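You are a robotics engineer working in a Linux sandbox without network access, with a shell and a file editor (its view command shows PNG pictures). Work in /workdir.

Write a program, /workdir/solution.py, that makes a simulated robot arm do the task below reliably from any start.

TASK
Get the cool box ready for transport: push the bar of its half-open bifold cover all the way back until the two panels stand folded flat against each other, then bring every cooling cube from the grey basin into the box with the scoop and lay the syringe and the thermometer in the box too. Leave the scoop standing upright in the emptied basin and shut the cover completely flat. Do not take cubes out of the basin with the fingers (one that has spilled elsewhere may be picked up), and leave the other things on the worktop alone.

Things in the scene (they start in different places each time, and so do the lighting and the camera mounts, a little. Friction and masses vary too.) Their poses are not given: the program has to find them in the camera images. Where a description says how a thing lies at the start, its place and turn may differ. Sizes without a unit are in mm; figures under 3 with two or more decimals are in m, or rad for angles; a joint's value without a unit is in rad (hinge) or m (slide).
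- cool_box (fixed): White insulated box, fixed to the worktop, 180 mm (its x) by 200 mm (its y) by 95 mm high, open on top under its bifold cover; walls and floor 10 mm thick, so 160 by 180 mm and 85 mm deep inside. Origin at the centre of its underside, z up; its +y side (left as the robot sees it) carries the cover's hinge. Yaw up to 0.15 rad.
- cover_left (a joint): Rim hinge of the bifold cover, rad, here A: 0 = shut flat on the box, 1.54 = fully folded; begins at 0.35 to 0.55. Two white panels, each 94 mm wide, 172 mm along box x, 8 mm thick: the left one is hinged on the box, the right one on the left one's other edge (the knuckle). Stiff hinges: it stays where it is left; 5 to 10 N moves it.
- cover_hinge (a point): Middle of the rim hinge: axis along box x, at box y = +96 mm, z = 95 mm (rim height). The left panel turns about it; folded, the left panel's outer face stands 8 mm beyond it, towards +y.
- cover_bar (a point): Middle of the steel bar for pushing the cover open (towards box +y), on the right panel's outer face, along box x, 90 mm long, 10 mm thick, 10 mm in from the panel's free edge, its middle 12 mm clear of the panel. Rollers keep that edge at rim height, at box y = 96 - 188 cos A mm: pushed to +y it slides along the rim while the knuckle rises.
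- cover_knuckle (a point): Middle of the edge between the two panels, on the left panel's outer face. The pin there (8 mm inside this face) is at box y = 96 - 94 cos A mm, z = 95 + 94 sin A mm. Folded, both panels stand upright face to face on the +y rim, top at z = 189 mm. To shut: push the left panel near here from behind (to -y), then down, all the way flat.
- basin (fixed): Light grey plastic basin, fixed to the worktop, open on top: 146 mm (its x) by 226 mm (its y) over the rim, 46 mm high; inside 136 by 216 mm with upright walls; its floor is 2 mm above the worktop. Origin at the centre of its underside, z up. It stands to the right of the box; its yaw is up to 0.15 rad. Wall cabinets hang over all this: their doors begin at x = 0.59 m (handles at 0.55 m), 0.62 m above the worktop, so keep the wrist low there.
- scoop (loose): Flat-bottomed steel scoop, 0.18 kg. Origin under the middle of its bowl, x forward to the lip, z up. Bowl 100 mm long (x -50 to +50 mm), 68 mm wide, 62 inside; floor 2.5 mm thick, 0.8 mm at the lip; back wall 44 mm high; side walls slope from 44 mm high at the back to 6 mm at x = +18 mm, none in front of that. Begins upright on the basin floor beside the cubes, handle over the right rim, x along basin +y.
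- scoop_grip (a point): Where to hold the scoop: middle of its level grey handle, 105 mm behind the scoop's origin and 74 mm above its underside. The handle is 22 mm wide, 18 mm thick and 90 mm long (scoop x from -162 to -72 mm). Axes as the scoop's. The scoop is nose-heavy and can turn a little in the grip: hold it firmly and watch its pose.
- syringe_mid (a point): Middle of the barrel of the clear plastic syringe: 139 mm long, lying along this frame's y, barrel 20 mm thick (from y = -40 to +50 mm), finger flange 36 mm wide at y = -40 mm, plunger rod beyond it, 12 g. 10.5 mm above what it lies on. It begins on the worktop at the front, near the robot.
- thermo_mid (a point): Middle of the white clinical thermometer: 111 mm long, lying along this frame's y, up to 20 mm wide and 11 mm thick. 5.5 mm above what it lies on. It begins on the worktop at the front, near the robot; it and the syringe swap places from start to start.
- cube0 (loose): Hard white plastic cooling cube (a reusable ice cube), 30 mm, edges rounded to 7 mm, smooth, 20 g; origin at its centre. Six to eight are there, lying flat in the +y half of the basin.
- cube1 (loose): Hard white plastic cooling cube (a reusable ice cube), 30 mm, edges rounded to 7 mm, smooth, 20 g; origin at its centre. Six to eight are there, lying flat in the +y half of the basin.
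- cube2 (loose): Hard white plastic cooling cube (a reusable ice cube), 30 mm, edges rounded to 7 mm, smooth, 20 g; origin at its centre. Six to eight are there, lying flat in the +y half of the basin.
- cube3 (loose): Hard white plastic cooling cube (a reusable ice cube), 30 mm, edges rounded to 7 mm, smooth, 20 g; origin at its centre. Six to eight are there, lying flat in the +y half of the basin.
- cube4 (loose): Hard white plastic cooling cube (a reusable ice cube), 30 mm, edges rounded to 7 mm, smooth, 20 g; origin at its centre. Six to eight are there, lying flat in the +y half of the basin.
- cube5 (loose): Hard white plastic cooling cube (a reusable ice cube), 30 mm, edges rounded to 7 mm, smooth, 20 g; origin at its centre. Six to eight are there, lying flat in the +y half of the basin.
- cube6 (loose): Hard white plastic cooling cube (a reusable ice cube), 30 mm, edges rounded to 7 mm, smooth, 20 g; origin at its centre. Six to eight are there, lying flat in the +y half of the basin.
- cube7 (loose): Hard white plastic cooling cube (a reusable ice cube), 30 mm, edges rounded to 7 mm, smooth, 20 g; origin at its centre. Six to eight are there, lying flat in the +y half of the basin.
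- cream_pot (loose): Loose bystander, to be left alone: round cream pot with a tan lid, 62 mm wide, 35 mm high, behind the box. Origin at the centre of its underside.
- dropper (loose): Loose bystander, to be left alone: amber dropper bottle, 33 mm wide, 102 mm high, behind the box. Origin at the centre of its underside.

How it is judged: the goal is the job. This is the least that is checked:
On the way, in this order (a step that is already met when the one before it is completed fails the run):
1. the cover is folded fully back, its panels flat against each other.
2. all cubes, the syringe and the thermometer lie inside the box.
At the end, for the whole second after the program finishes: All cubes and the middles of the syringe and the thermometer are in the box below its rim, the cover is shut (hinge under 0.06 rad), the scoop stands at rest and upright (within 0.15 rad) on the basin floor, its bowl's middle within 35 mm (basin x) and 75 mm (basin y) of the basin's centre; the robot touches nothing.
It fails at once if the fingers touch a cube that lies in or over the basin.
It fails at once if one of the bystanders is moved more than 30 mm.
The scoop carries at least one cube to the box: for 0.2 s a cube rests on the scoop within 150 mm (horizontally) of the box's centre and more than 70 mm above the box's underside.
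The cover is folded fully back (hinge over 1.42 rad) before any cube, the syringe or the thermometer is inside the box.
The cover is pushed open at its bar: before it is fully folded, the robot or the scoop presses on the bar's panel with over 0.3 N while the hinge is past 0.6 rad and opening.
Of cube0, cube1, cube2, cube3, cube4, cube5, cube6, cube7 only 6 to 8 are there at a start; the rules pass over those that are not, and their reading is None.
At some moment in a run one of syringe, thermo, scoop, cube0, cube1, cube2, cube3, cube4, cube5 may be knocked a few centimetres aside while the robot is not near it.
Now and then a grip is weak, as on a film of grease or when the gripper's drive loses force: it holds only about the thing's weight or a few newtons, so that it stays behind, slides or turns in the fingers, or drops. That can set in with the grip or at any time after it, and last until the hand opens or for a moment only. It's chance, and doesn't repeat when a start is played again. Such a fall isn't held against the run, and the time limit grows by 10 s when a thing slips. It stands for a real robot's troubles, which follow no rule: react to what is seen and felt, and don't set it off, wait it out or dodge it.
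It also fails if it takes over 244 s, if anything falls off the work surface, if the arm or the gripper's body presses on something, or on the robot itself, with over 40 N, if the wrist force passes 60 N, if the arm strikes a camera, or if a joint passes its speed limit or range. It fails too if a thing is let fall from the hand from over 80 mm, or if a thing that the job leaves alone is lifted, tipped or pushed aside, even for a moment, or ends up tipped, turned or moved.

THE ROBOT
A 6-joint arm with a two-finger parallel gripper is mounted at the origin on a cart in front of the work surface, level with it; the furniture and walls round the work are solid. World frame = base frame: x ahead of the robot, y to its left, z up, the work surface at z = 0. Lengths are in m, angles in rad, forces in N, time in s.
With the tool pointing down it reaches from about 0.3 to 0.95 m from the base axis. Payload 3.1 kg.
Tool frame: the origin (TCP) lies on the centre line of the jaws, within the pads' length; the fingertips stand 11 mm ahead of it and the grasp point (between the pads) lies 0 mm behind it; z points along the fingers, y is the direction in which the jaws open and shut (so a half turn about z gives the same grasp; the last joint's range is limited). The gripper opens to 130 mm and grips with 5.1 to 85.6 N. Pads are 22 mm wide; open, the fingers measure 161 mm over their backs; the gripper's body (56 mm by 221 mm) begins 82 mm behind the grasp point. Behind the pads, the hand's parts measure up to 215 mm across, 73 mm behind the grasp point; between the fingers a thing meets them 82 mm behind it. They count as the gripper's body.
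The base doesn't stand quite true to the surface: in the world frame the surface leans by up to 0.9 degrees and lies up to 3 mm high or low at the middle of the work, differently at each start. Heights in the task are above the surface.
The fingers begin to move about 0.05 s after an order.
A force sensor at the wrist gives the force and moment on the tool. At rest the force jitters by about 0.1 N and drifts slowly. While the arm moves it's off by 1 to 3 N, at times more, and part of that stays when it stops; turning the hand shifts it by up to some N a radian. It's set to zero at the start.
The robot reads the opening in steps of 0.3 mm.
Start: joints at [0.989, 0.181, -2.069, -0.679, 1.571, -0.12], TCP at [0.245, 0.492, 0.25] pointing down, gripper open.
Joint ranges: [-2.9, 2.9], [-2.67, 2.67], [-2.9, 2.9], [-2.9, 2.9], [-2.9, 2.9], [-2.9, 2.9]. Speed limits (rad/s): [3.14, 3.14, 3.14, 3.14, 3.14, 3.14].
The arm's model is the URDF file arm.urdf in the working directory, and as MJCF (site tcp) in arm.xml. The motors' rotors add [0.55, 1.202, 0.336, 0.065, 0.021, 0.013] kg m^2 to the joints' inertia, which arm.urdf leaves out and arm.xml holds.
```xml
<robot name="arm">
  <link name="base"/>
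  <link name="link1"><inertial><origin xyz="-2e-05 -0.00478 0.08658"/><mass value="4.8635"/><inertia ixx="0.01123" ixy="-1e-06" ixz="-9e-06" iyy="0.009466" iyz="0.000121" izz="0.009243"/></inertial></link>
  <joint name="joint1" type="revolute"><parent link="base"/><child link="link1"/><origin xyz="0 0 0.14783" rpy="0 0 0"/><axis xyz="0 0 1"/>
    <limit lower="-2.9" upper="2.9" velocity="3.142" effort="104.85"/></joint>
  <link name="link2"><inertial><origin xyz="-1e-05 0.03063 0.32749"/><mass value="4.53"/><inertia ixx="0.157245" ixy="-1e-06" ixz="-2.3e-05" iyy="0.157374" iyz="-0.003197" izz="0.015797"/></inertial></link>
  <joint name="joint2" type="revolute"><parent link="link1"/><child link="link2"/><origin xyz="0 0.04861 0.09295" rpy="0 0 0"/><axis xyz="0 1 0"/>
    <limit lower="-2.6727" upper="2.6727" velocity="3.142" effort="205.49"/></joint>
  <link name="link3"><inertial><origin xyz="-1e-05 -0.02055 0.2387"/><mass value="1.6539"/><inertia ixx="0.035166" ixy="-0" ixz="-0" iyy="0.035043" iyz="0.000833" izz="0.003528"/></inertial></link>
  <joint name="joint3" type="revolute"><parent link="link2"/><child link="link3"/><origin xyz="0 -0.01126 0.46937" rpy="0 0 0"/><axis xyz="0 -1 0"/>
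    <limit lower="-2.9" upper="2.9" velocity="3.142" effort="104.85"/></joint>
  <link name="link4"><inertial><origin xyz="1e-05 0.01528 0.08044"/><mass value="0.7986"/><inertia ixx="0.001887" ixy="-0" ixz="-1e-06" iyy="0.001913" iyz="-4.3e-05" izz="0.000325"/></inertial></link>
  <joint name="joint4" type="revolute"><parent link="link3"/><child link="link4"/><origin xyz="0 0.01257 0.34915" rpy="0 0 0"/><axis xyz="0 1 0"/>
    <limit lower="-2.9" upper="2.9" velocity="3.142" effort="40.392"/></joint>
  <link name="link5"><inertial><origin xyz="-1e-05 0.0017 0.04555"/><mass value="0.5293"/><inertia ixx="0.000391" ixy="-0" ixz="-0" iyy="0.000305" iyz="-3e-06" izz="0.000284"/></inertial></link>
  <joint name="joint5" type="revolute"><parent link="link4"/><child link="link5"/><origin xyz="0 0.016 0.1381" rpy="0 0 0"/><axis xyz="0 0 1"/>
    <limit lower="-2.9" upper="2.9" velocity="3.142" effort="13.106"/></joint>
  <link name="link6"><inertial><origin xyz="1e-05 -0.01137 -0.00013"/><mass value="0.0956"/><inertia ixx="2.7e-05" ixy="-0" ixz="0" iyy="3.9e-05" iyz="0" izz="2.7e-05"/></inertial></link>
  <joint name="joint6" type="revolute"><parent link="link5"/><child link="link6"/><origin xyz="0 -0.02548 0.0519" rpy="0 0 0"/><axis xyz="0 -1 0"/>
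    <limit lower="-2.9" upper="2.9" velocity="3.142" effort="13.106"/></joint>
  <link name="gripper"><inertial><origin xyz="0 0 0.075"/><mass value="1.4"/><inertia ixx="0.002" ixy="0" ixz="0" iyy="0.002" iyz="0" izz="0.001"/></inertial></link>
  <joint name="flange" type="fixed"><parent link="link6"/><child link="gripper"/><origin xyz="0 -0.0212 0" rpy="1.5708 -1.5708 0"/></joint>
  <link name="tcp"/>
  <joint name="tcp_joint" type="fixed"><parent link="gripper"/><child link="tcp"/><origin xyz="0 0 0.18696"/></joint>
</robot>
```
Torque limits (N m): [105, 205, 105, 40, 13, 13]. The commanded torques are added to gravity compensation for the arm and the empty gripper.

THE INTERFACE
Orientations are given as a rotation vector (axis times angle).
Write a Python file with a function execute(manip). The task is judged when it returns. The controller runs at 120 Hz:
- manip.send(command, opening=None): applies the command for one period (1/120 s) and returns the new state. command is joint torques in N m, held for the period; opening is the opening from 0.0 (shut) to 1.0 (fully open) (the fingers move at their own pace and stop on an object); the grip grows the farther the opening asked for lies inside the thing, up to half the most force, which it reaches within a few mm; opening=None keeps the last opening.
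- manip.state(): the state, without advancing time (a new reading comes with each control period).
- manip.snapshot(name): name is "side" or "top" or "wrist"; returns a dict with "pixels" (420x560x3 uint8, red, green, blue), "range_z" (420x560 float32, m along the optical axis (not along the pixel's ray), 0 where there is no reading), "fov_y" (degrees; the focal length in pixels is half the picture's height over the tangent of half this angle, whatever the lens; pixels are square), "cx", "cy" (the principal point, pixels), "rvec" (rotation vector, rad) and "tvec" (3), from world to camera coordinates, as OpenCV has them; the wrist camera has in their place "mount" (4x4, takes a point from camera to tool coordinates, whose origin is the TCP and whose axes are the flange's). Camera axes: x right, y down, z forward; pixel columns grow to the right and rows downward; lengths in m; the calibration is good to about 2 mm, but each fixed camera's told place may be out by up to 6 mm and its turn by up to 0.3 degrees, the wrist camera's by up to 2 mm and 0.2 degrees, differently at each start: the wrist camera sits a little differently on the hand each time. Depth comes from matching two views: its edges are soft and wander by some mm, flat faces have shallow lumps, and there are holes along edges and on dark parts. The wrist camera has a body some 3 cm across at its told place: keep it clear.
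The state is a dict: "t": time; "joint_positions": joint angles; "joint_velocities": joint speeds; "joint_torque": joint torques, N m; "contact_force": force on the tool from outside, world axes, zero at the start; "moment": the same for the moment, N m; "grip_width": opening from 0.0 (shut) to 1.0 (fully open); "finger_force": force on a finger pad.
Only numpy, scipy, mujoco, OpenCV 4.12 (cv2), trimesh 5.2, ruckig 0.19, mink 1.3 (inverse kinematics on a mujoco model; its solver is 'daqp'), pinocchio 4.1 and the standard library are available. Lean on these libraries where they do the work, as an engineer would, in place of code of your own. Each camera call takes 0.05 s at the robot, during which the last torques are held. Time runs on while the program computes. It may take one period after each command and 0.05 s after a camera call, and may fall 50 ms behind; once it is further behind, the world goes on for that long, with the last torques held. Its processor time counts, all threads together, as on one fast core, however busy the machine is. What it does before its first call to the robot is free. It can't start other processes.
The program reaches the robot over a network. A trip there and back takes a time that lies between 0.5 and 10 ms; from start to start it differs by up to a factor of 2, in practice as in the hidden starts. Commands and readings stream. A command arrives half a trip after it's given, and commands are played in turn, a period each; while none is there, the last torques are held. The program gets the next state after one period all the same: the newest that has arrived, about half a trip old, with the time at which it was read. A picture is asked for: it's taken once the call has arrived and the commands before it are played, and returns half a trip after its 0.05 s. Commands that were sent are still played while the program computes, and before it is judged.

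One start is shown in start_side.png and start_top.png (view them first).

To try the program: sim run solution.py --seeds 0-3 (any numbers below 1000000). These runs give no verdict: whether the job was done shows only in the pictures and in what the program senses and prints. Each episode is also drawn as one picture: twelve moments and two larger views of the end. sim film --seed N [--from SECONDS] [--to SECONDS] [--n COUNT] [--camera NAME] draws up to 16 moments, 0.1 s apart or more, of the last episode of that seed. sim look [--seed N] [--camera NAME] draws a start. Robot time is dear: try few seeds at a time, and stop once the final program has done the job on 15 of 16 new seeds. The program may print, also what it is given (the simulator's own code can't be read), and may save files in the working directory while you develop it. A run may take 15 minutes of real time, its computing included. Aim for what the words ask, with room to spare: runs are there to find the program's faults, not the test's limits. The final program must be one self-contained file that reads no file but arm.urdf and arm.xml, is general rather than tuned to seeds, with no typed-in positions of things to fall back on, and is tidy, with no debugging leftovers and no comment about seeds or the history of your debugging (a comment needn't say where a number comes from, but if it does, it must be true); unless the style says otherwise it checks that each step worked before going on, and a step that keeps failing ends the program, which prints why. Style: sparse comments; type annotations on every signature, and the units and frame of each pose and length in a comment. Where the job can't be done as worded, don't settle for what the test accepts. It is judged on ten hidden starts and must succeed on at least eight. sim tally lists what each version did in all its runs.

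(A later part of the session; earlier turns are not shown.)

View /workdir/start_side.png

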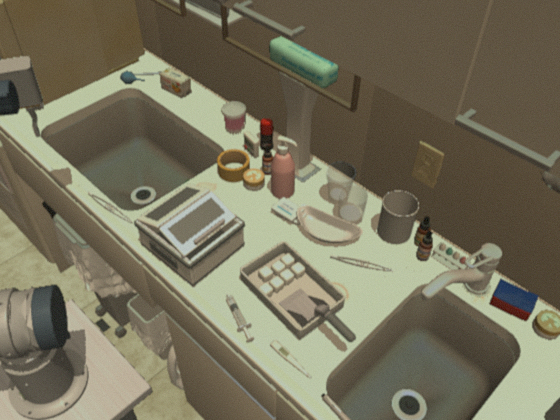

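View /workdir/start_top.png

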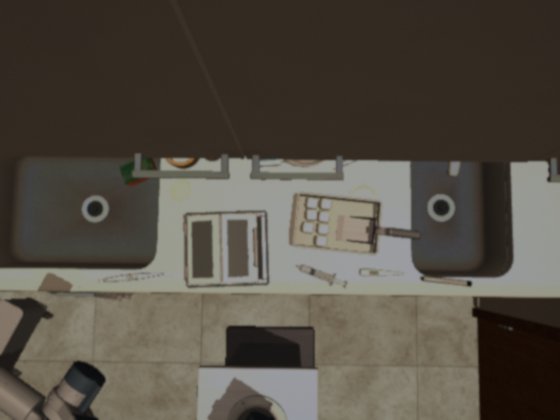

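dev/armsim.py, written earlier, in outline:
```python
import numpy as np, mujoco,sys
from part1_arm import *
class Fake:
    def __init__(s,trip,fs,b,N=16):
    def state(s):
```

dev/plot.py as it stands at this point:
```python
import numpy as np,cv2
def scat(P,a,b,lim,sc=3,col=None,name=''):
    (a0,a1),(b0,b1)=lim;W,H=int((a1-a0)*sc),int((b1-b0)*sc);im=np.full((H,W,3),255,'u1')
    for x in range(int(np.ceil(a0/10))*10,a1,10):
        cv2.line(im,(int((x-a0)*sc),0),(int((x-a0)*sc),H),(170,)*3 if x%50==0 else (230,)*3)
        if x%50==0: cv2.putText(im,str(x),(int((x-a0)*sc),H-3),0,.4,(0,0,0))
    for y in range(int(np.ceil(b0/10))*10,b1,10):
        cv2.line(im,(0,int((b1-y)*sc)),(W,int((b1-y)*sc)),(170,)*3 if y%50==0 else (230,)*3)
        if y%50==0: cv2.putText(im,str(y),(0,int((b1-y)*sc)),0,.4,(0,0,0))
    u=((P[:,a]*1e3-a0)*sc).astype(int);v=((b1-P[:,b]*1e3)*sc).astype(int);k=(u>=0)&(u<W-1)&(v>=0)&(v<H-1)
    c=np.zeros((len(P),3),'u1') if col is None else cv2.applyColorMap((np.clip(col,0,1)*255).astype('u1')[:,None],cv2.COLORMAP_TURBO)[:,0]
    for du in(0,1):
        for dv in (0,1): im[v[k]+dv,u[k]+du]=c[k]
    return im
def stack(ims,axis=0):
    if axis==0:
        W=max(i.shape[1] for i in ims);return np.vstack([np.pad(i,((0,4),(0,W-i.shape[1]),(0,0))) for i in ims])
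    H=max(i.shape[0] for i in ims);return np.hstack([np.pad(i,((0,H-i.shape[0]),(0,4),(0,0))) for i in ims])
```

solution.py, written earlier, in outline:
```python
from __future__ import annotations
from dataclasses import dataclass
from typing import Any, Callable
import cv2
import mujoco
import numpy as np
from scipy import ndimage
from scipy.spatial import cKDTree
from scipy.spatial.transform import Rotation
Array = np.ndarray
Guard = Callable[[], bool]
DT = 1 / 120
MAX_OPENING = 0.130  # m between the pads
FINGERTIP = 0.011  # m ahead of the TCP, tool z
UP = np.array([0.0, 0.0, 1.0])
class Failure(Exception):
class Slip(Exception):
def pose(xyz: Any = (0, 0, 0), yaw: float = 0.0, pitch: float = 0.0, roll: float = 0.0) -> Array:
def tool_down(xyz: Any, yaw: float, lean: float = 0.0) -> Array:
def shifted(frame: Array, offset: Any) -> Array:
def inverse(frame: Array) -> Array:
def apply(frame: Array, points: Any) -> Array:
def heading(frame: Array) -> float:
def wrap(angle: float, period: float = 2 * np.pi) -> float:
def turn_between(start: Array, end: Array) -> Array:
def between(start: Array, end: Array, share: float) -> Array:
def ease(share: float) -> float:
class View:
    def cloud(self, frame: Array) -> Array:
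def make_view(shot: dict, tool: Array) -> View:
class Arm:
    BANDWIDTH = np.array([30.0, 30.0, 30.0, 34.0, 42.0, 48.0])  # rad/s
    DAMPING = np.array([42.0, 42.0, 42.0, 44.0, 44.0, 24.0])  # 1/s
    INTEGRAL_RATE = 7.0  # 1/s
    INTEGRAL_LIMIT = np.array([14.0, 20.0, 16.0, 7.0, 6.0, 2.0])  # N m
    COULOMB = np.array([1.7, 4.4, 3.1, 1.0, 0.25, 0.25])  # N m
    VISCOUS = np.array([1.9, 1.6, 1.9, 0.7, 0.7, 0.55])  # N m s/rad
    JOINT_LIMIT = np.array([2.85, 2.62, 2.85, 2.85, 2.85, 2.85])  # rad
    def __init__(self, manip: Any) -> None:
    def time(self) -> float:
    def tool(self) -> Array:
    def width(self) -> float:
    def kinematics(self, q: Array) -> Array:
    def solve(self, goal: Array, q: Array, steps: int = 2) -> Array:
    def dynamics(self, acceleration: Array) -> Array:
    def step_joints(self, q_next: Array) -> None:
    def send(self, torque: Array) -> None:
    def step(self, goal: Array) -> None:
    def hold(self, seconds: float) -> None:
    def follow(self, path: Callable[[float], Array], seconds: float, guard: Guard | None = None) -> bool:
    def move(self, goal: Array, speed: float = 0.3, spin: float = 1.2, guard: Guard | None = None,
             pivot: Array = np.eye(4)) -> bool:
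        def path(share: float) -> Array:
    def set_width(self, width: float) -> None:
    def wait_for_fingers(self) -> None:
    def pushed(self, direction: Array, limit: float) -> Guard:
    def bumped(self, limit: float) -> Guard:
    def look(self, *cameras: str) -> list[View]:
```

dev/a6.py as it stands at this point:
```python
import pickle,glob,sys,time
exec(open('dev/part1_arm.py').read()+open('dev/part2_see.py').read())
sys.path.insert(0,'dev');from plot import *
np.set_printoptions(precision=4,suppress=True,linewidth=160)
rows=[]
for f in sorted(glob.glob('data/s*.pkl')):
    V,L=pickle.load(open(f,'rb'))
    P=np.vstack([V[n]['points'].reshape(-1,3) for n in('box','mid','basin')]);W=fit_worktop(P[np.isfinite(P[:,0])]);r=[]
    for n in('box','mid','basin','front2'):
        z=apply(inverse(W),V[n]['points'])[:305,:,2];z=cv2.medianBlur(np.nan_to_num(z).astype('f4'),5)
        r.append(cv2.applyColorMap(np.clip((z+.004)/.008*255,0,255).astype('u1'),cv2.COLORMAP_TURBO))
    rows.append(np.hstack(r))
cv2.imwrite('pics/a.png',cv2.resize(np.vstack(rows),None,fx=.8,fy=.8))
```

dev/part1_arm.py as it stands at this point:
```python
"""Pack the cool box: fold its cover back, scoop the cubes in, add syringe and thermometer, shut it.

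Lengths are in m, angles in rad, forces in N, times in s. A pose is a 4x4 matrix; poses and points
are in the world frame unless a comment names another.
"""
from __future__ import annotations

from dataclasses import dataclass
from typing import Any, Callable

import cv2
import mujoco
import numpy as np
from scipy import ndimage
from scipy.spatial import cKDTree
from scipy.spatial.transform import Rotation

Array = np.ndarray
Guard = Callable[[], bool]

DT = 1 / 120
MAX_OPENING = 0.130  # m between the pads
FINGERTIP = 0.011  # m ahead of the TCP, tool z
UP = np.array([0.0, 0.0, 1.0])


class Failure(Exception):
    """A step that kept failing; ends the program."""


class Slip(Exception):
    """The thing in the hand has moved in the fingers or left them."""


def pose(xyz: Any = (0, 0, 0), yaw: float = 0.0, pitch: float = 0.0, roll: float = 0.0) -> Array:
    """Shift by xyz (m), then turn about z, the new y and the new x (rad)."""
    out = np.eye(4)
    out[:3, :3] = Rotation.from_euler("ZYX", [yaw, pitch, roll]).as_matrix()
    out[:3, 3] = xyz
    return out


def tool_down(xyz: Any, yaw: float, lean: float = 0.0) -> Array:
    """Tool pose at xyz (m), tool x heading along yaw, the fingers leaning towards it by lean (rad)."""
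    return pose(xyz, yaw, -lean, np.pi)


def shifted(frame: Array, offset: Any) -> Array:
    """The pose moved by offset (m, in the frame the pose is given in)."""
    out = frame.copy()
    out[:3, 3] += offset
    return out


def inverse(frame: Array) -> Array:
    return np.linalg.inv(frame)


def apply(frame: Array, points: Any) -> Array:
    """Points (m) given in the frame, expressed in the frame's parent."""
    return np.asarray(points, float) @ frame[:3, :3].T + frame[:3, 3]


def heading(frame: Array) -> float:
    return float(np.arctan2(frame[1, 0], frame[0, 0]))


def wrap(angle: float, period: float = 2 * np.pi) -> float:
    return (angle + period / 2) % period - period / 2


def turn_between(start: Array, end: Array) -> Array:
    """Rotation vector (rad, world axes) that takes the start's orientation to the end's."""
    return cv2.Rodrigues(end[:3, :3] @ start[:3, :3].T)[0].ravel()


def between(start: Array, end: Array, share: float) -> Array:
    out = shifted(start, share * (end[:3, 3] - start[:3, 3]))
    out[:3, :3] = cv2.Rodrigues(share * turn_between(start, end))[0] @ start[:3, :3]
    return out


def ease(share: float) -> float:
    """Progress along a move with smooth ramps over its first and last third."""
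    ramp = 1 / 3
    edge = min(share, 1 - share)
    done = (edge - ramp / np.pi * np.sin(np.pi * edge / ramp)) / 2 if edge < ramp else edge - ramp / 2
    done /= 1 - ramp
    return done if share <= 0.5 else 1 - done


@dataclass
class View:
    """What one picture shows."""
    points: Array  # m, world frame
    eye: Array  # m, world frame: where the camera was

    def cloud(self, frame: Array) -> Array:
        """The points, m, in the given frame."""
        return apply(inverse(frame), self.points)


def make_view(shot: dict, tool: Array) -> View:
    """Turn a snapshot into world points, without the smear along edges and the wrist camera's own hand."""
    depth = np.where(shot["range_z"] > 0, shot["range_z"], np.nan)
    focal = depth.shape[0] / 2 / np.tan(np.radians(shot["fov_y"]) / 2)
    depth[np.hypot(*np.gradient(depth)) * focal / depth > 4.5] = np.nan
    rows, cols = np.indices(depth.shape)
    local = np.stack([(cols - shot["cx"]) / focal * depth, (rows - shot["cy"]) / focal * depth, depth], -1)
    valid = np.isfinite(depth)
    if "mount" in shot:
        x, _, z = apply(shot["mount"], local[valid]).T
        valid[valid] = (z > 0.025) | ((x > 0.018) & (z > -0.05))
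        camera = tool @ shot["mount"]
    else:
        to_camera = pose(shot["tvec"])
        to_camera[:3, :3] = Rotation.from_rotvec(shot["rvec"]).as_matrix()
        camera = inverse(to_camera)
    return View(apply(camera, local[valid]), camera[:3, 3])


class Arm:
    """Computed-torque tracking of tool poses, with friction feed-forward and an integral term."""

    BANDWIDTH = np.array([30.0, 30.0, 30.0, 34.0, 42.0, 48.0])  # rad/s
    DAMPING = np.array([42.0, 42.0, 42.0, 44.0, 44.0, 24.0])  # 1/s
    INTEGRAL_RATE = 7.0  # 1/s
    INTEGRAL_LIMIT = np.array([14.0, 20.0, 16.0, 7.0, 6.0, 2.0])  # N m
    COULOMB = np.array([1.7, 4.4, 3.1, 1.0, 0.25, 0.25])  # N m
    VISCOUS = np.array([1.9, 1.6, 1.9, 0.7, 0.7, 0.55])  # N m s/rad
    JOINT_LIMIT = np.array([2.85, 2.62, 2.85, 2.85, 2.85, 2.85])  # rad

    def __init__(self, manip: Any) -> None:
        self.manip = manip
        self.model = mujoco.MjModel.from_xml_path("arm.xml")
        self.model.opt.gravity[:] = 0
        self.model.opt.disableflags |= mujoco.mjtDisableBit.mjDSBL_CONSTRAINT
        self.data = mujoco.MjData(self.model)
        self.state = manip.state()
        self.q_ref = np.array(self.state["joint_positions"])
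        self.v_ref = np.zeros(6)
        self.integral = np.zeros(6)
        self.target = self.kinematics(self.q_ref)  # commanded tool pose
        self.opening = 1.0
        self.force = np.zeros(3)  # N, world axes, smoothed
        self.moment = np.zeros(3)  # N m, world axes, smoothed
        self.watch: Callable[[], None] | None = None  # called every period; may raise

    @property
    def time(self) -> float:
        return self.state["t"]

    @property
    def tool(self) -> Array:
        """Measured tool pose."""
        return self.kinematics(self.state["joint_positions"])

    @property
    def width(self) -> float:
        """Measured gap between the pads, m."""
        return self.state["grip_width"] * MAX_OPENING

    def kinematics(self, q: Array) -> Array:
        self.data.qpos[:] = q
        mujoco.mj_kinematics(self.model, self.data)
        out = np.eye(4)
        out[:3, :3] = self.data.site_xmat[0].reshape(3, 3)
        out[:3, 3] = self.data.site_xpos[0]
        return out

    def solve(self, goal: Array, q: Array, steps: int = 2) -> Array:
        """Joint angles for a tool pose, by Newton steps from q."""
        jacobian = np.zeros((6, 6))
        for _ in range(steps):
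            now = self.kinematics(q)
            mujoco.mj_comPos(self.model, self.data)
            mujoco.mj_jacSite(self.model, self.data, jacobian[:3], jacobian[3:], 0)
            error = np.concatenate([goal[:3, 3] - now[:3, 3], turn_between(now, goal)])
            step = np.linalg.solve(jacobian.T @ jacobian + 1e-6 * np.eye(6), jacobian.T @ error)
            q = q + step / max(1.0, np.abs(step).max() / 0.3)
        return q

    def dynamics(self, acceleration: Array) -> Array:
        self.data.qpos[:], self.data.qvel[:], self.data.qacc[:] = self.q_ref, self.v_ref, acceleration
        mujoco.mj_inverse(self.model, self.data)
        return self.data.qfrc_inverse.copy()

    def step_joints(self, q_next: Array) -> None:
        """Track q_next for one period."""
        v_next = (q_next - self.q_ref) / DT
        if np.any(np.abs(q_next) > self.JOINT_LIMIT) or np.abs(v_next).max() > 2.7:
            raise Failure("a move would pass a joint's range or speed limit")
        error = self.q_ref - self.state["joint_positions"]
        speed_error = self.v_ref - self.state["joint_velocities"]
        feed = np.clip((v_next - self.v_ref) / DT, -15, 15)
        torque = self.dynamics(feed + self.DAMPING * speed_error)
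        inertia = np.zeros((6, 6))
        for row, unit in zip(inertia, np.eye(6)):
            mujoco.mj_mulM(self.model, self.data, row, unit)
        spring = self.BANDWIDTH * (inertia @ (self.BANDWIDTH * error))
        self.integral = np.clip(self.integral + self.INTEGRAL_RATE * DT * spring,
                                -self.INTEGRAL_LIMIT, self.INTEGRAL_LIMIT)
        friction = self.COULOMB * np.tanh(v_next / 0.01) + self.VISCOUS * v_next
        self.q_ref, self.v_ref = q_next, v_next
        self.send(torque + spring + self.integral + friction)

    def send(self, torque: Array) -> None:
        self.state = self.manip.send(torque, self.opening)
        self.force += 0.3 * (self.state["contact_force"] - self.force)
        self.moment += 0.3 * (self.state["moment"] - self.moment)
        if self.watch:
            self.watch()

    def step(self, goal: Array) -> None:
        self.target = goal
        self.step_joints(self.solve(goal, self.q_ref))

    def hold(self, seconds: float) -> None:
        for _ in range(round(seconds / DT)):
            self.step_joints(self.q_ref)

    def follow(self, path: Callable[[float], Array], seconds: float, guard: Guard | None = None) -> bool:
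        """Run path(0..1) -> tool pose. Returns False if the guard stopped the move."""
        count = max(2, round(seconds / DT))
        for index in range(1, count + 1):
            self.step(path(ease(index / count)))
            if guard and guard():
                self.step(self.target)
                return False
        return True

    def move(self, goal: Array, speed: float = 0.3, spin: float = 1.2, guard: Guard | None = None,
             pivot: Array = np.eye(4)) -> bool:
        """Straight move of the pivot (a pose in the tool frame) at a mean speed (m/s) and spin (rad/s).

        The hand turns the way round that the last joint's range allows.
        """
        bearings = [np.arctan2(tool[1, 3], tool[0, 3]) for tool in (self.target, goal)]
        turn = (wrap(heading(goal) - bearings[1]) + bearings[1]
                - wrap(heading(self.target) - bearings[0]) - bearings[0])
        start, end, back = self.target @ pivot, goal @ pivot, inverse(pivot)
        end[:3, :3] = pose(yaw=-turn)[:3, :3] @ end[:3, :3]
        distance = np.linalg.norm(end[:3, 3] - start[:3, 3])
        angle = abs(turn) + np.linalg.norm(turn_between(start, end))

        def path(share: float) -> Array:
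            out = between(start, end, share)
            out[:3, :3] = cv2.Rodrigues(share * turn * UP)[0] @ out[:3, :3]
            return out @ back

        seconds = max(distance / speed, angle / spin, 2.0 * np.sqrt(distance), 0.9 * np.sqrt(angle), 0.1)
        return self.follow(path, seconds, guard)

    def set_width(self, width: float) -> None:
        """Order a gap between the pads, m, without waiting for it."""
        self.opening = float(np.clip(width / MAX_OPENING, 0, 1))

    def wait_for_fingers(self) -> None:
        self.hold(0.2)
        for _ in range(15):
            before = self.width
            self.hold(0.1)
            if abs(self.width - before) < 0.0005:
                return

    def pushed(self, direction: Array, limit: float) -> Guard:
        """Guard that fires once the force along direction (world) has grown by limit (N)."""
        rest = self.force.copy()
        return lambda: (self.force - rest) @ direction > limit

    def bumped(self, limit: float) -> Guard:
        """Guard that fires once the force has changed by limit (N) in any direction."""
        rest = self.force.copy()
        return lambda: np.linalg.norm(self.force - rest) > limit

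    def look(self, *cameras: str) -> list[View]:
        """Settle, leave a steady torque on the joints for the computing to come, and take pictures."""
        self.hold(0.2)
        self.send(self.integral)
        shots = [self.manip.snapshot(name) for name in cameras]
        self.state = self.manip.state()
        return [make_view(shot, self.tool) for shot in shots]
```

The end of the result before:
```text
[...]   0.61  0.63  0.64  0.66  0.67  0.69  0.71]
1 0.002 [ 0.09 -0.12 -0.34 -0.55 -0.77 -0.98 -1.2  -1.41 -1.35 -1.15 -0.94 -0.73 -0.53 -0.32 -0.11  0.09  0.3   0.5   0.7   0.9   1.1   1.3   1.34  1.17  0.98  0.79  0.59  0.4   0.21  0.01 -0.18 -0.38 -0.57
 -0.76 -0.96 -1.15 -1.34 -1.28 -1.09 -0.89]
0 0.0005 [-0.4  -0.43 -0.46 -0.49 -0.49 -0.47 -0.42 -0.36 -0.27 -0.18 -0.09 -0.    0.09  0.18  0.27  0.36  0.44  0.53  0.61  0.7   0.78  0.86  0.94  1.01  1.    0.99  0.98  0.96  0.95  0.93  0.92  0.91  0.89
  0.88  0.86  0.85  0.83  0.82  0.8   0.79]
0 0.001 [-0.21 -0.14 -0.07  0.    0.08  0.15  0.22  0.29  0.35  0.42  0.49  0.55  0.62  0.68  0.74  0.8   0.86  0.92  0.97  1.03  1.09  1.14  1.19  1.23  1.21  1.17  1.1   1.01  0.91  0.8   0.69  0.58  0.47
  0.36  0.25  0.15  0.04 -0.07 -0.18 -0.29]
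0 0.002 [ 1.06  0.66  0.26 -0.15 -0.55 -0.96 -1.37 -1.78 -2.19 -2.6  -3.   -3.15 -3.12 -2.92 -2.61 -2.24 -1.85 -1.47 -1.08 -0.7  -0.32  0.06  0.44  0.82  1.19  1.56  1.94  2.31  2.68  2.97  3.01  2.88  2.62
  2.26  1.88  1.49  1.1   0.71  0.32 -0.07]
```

```bash
cd /workdir; python - <<'E'
s=open('dev/part1_arm.py').read()
s=s.replace('''        speed_error =''','''        error = error - np.clip(error, -self.PLAY, self.PLAY)
        speed_error =''')
s=s.replace('''    JOINT_LIMIT =''','''    PLAY = np.array([0.0012, 0, 0, 0, 0, 0])  # rad; chasing errors inside the base joint's backlash makes it rattle
    JOINT_LIMIT =''')
open('dev/part1_arm.py','w').write(s)
E
cat > dev/t2.py <<'E'
import sys;sys.path.insert(0,'dev')
import armsim;from armsim import *
for bw,dm,pl in[(30,42,0),(30,42,.0012),(20,42,0),(20,42,.0008),(20,42,.0015),(15,42,0),(15,42,.001),(20,55,.001),(15,30,.001)]:
  out=[]
  for VL,b,trip in((0,.0017,.005),(0,.0025,.01),(0,.001,.005),(1,.0025,.01)):
    armsim.VL=VL;a=Arm(Fake(trip,1,b,8));L=[];a.BANDWIDTH=a.BANDWIDTH.copy();a.BANDWIDTH[0]=bw;a.DAMPING=a.DAMPING.copy();a.DAMPING[0]=dm;a.PLAY=np.array([pl,0,0,0,0,0])
    a.watch=lambda:L.append((a.state['joint_positions'][0]-a.q_ref[0])*1e3)
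    a.move(tool_down((.6,-.33,.2),1.57));m=np.abs(L).max();L.clear();a.move(tool_down((.6,-.33,.1),1.57),.05);a.move(tool_down((.6,-.32,.1),1.57),.05);a.hold(1);L=np.array(L)
    out.append(np.array([m,np.abs(L).max(),L.std(),np.abs(np.diff(L)).mean()*120]))
  print(bw,dm,pl,*out)
E
python dev/t2.py
```

```text
30 42 0 [ 1.68  3.65  1.58 29.82] [ 5.33  6.03  3.   75.67] [ 1.15  2.08  0.91 11.7 ] [ 4.96  2.26  1.09 38.95]
30 42 0.0012 [3.14 3.82 1.56 8.16] [  3.51   4.88   1.69 218.04] [2.32 3.71 1.14 5.66] [ 3.54  2.72  1.46 14.69]
20 42 0 [ 2.35  4.54  1.62 11.45] [ 3.35  5.43  2.37 23.09] [1.58 2.98 1.22 6.54] [ 3.34  2.93  1.25 15.33]
20 42 0.0008 [3.26 3.63 1.69 8.28] [ 4.29  5.73  2.19 14.29] [2.31 3.38 1.49 5.98] [1.94 3.07 1.49 9.51]
20 42 0.0015 [3.85 4.01 2.16 8.83] [ 4.81  5.86  2.3  13.02] [3.03 3.15 2.02 5.29] [3.66 3.03 1.51 5.33]
15 42 0 [2.76 3.8  1.93 9.12] [ 3.93  5.97  2.64 15.39] [1.8  3.71 1.38 5.29] [3.8  3.38 1.3  5.99]
15 42 0.001 [3.83 6.81 3.04 9.91] [ 5.01  5.76  3.29 15.81] [2.51 3.39 2.13 5.66] [2.28 3.37 1.63 4.54]
20 55 0.001 [3.58 3.99 1.74 8.34] [  4.5   11.69   3.65 168.94] [2.52 2.94 1.54 4.41] [ 6.03  3.1   1.15 20.4 ]
15 30 0.001 [3.54 4.83 2.5  9.71] [ 4.72  5.74  2.81 12.63] [2.6  3.49 2.03 5.34] [2.41 4.64 2.07 6.82]
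```

```bash
cd /workdir; sed -i 's/np.array(\[30.0, 30.0, 30.0, 34.0/np.array([20.0, 30.0, 30.0, 34.0/; s/np.array(\[42.0, 42.0, 42.0, 44.0/np.array([31.0, 40.0, 40.0, 42.0/; s/0.0012, 0, 0/0.0008, 0, 0/' dev/part1_arm.py; python dev/lg.py r96664 4 14; cp pics/a.png pics/c1.png;  python dev/lg.py r96664 49 93
```

View /workdir/pics/c1.png

View /workdir/pics/a.png

View /workdir/pics/b.png

```text
survey             0.0    4.6  
open_cover         4.6   13.1  
take_scoop        13.1   18.1 (array([-0.004, -0.022,  0.016]), array([ 4.762, -2.017,  1.352])) 
pick              53.0   58.6  [{'name': 'thermometer', 'middle': array([ 0.393, -0.266,  0.011]), 'yaw': 1.5453470990286855, 'ends': array([-0.066,  0.048]), 'width': 0.02, 'thickness': 0.011}]
lay_in_box        58.6   63.7  [{'name': 'thermometer', 'middle': array([ 0.398, -0.265,  0.011]), 'yaw': 4.673503831820527, 'ends': array([-0.046,  0.07 ]), 'width': 0.02, 'thickness': 0.011}]
pick              68.9   74.2  [{'name': 'syringe', 'middle': array([ 0.413, -0.102,  0.02 ]), 'yaw': 1.7580760037333096, 'ends': array([-0.07 ,  0.071]), 'width': 0.02, 'thickness': 0.021}]
lay_in_box        74.2   78.4  [{'name': 'syringe', 'middle': array([ 0.417, -0.097,  0.021]), 'yaw': 4.911722760575119, 'ends': array([-0.07 ,  0.071]), 'width': 0.02, 'thickness': 0.021}]
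shut_cover        83.8   92.5
```

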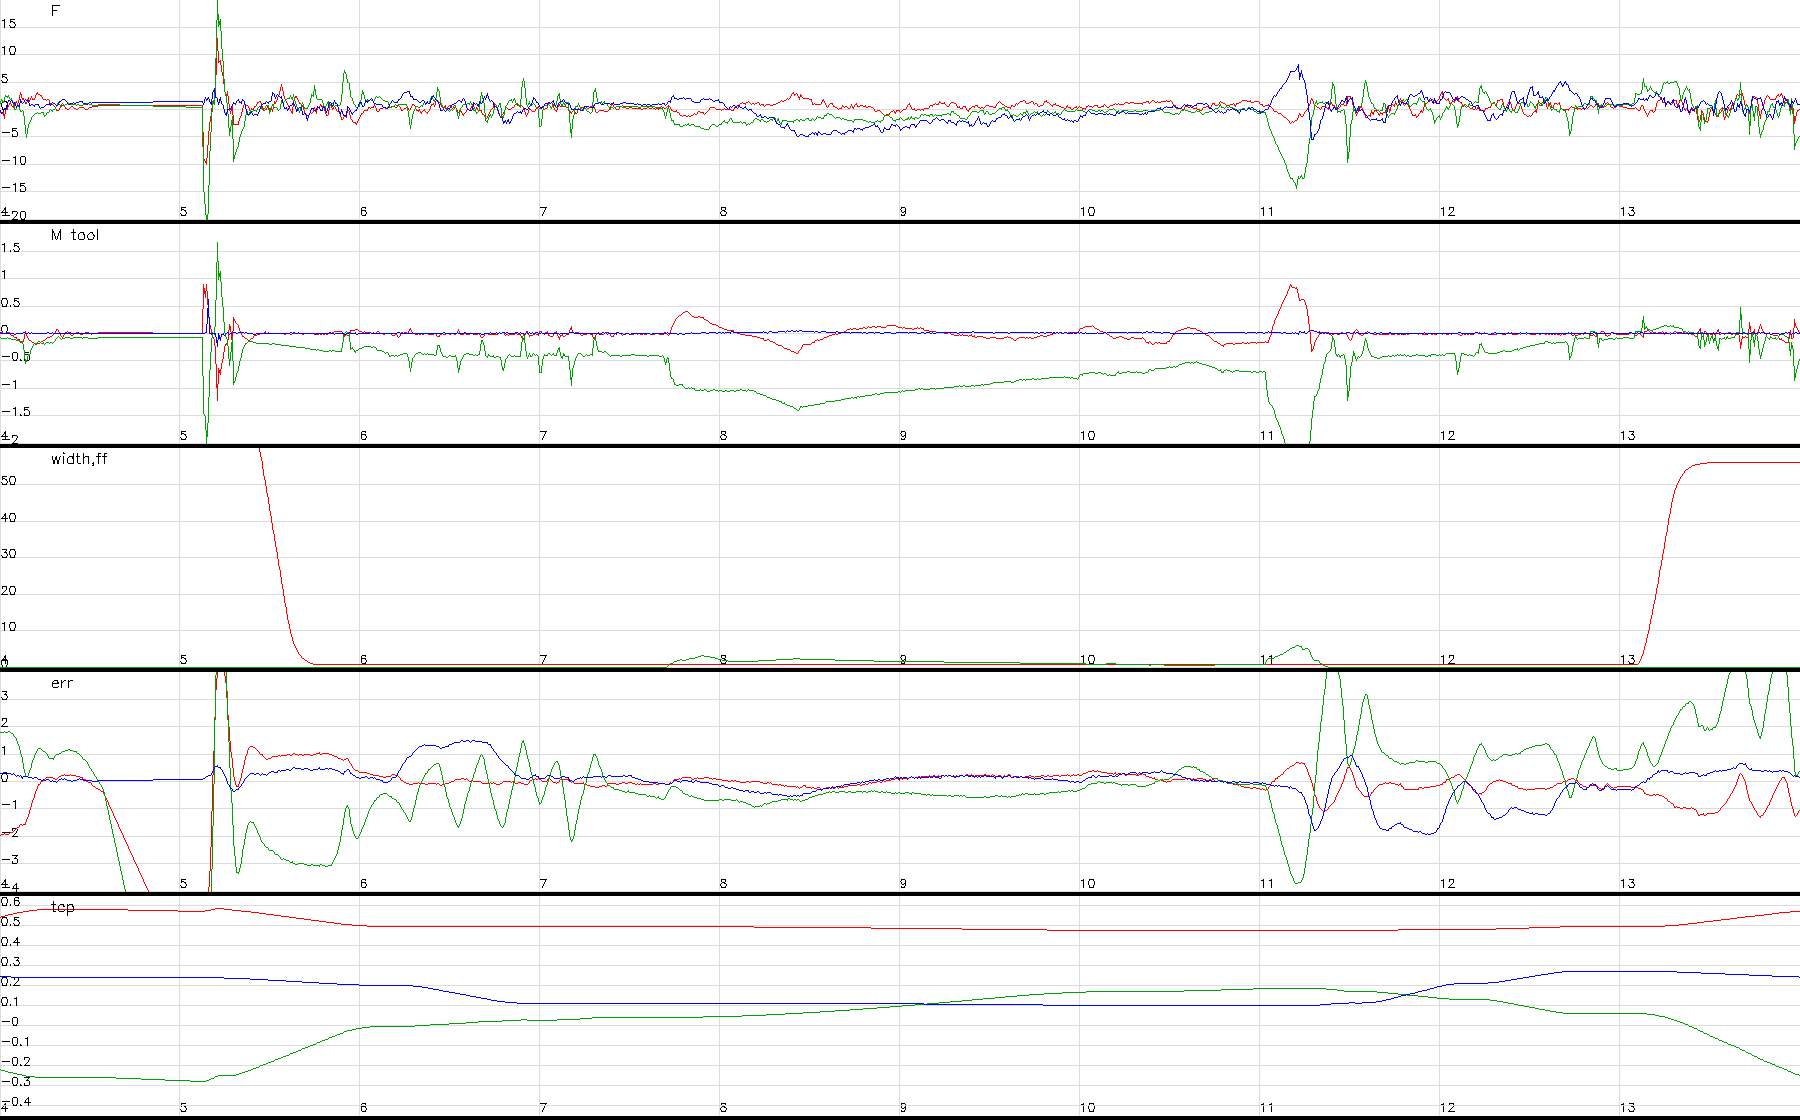

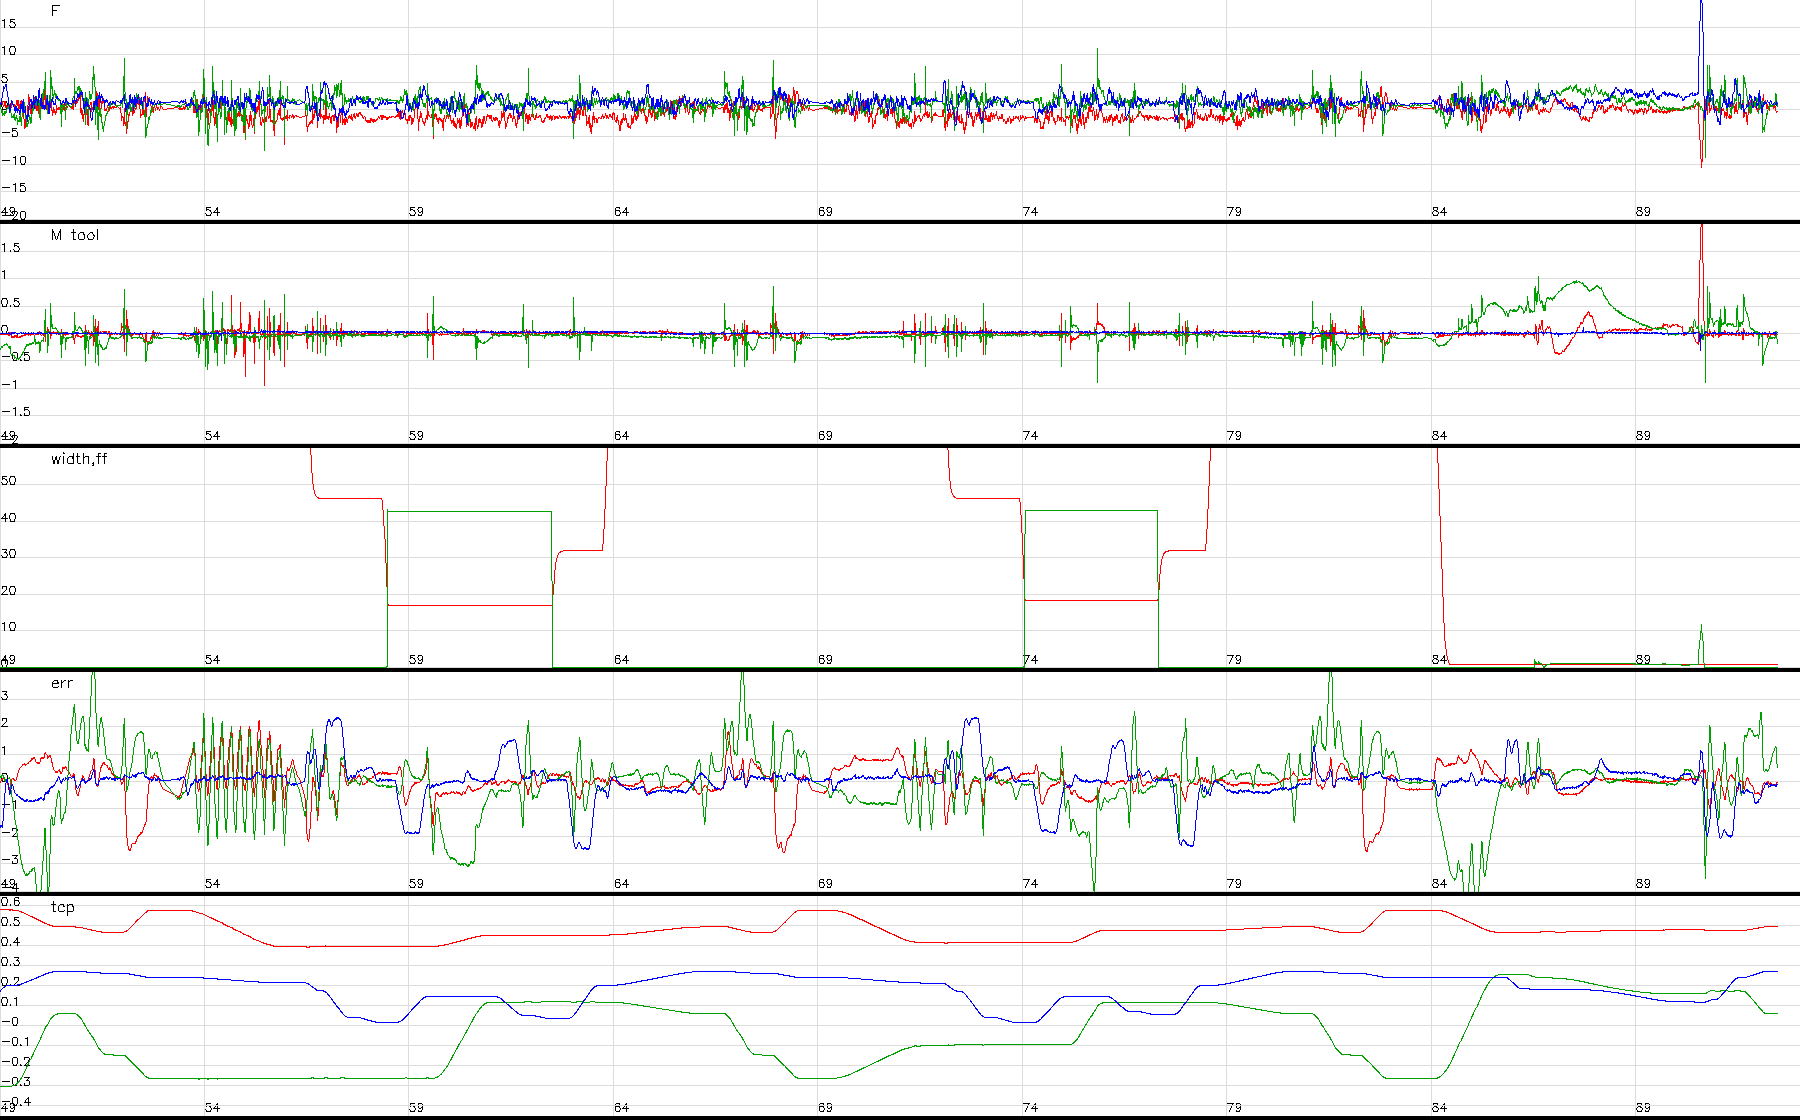

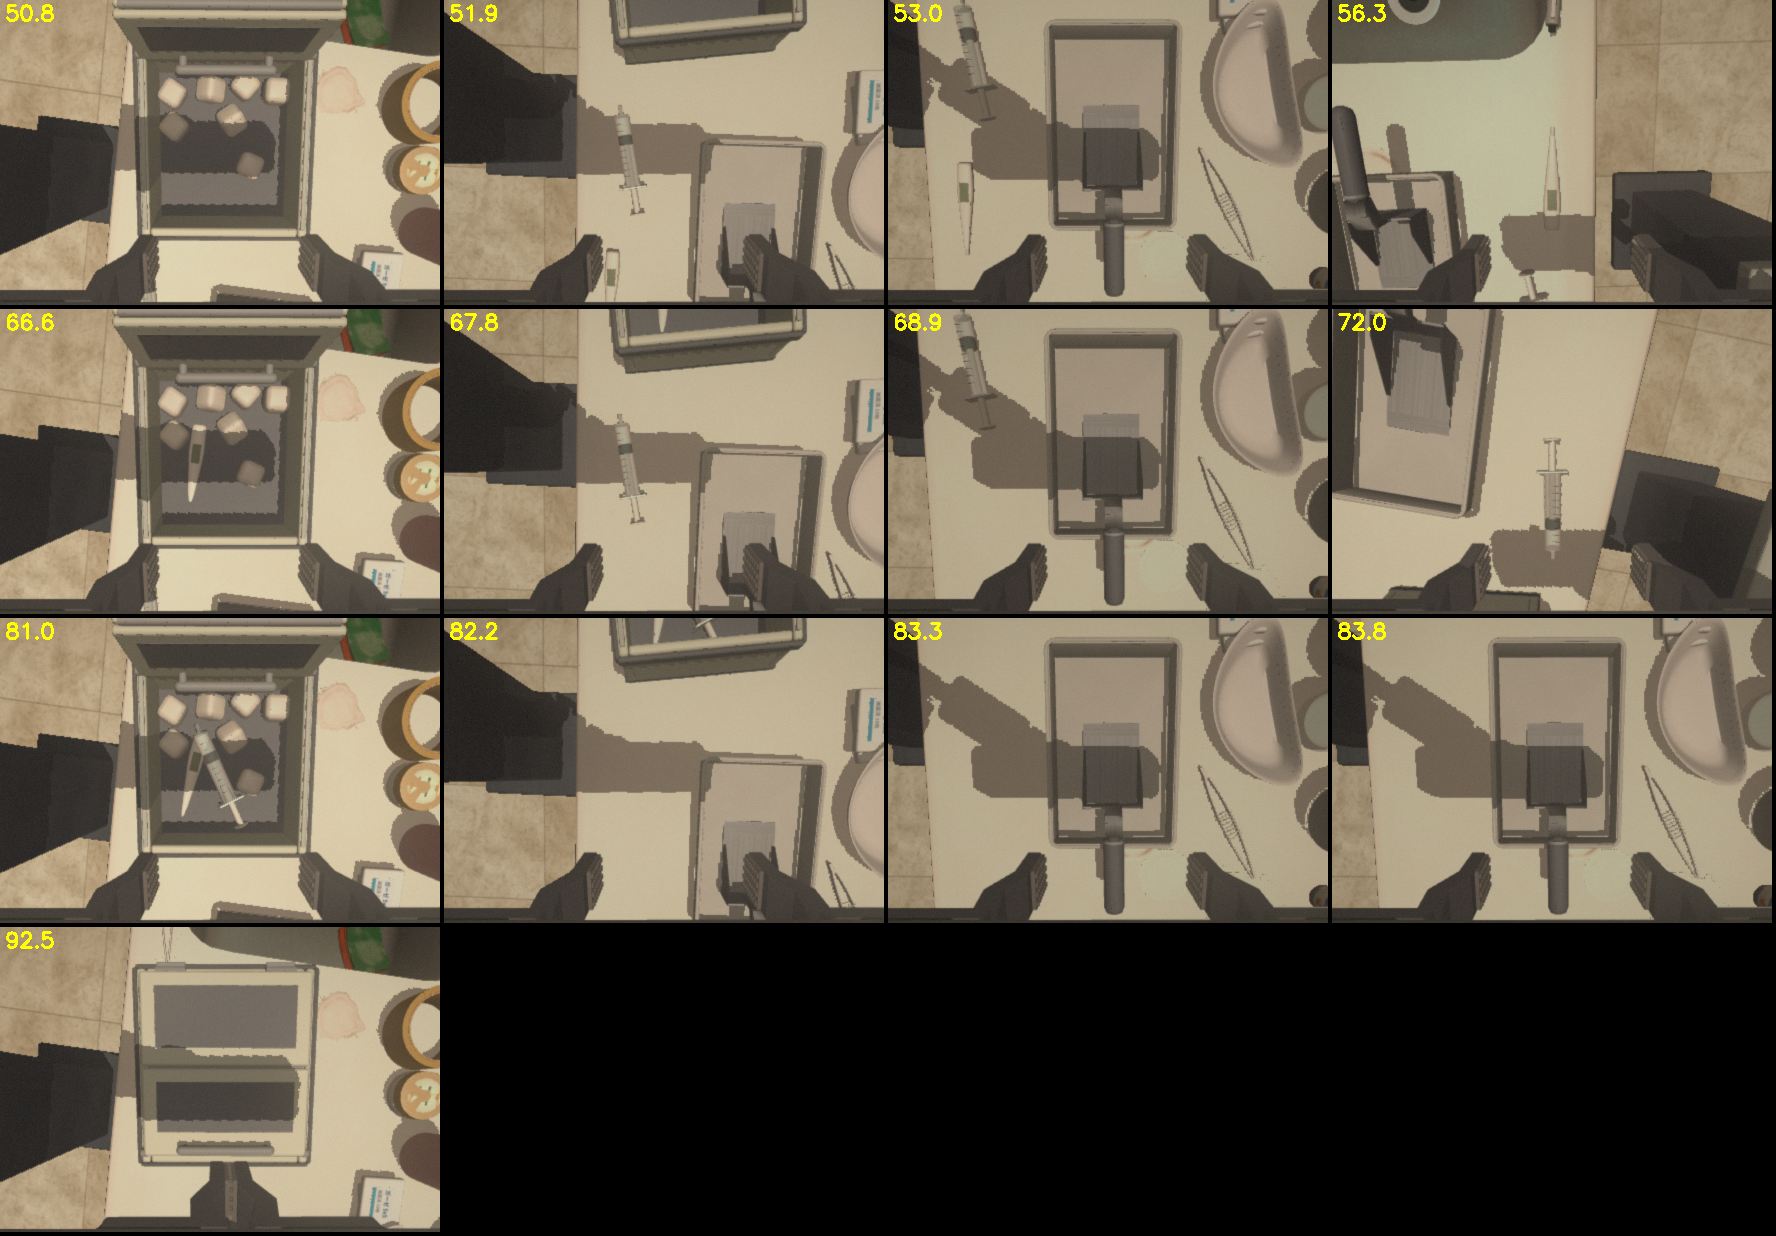

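```bash
cd /workdir; cat > dev/a9.py <<'E'
import pickle,sys
sys.path[:0]=['.','dev'];from solution import *;from plot import *
np.set_printoptions(precision=4,suppress=True,linewidth=160)
D=pickle.load(open('data/%s.pkl'%sys.argv[1],'rb'));j=Job(None);j.__dict__.update(D['job'])
def shot(t):
    _,s,T=min([x for x in D['shots'] if 'mount' in x[1]],key=lambda x:abs(x[0]-t));return make_view(s,T),T
ims=[]
for t in map(float,sys.argv[2:]):
    v,T=shot(t);Q=v.cloud(j.box);Q=Q[abs(Q[:,0])<.07];A=cover_angle(cover_points(v,j.box));print(A)
    ims.append(scat(Q,1,2,((-110,120),(0,200)),4,col=np.minimum(box_body_shape(Q),cover_shape(Q,A))/.008+.5))
cv2.imwrite('pics/a.png',stack([stack(ims[i:i+2],1) for i in range(0,len(ims),2)]))
E
python dev/a9.py r96664 2.4 13.1 81 92.5
```

View /workdir/pics/a.png

```text
0.43
1.49
1.49
0.015
```

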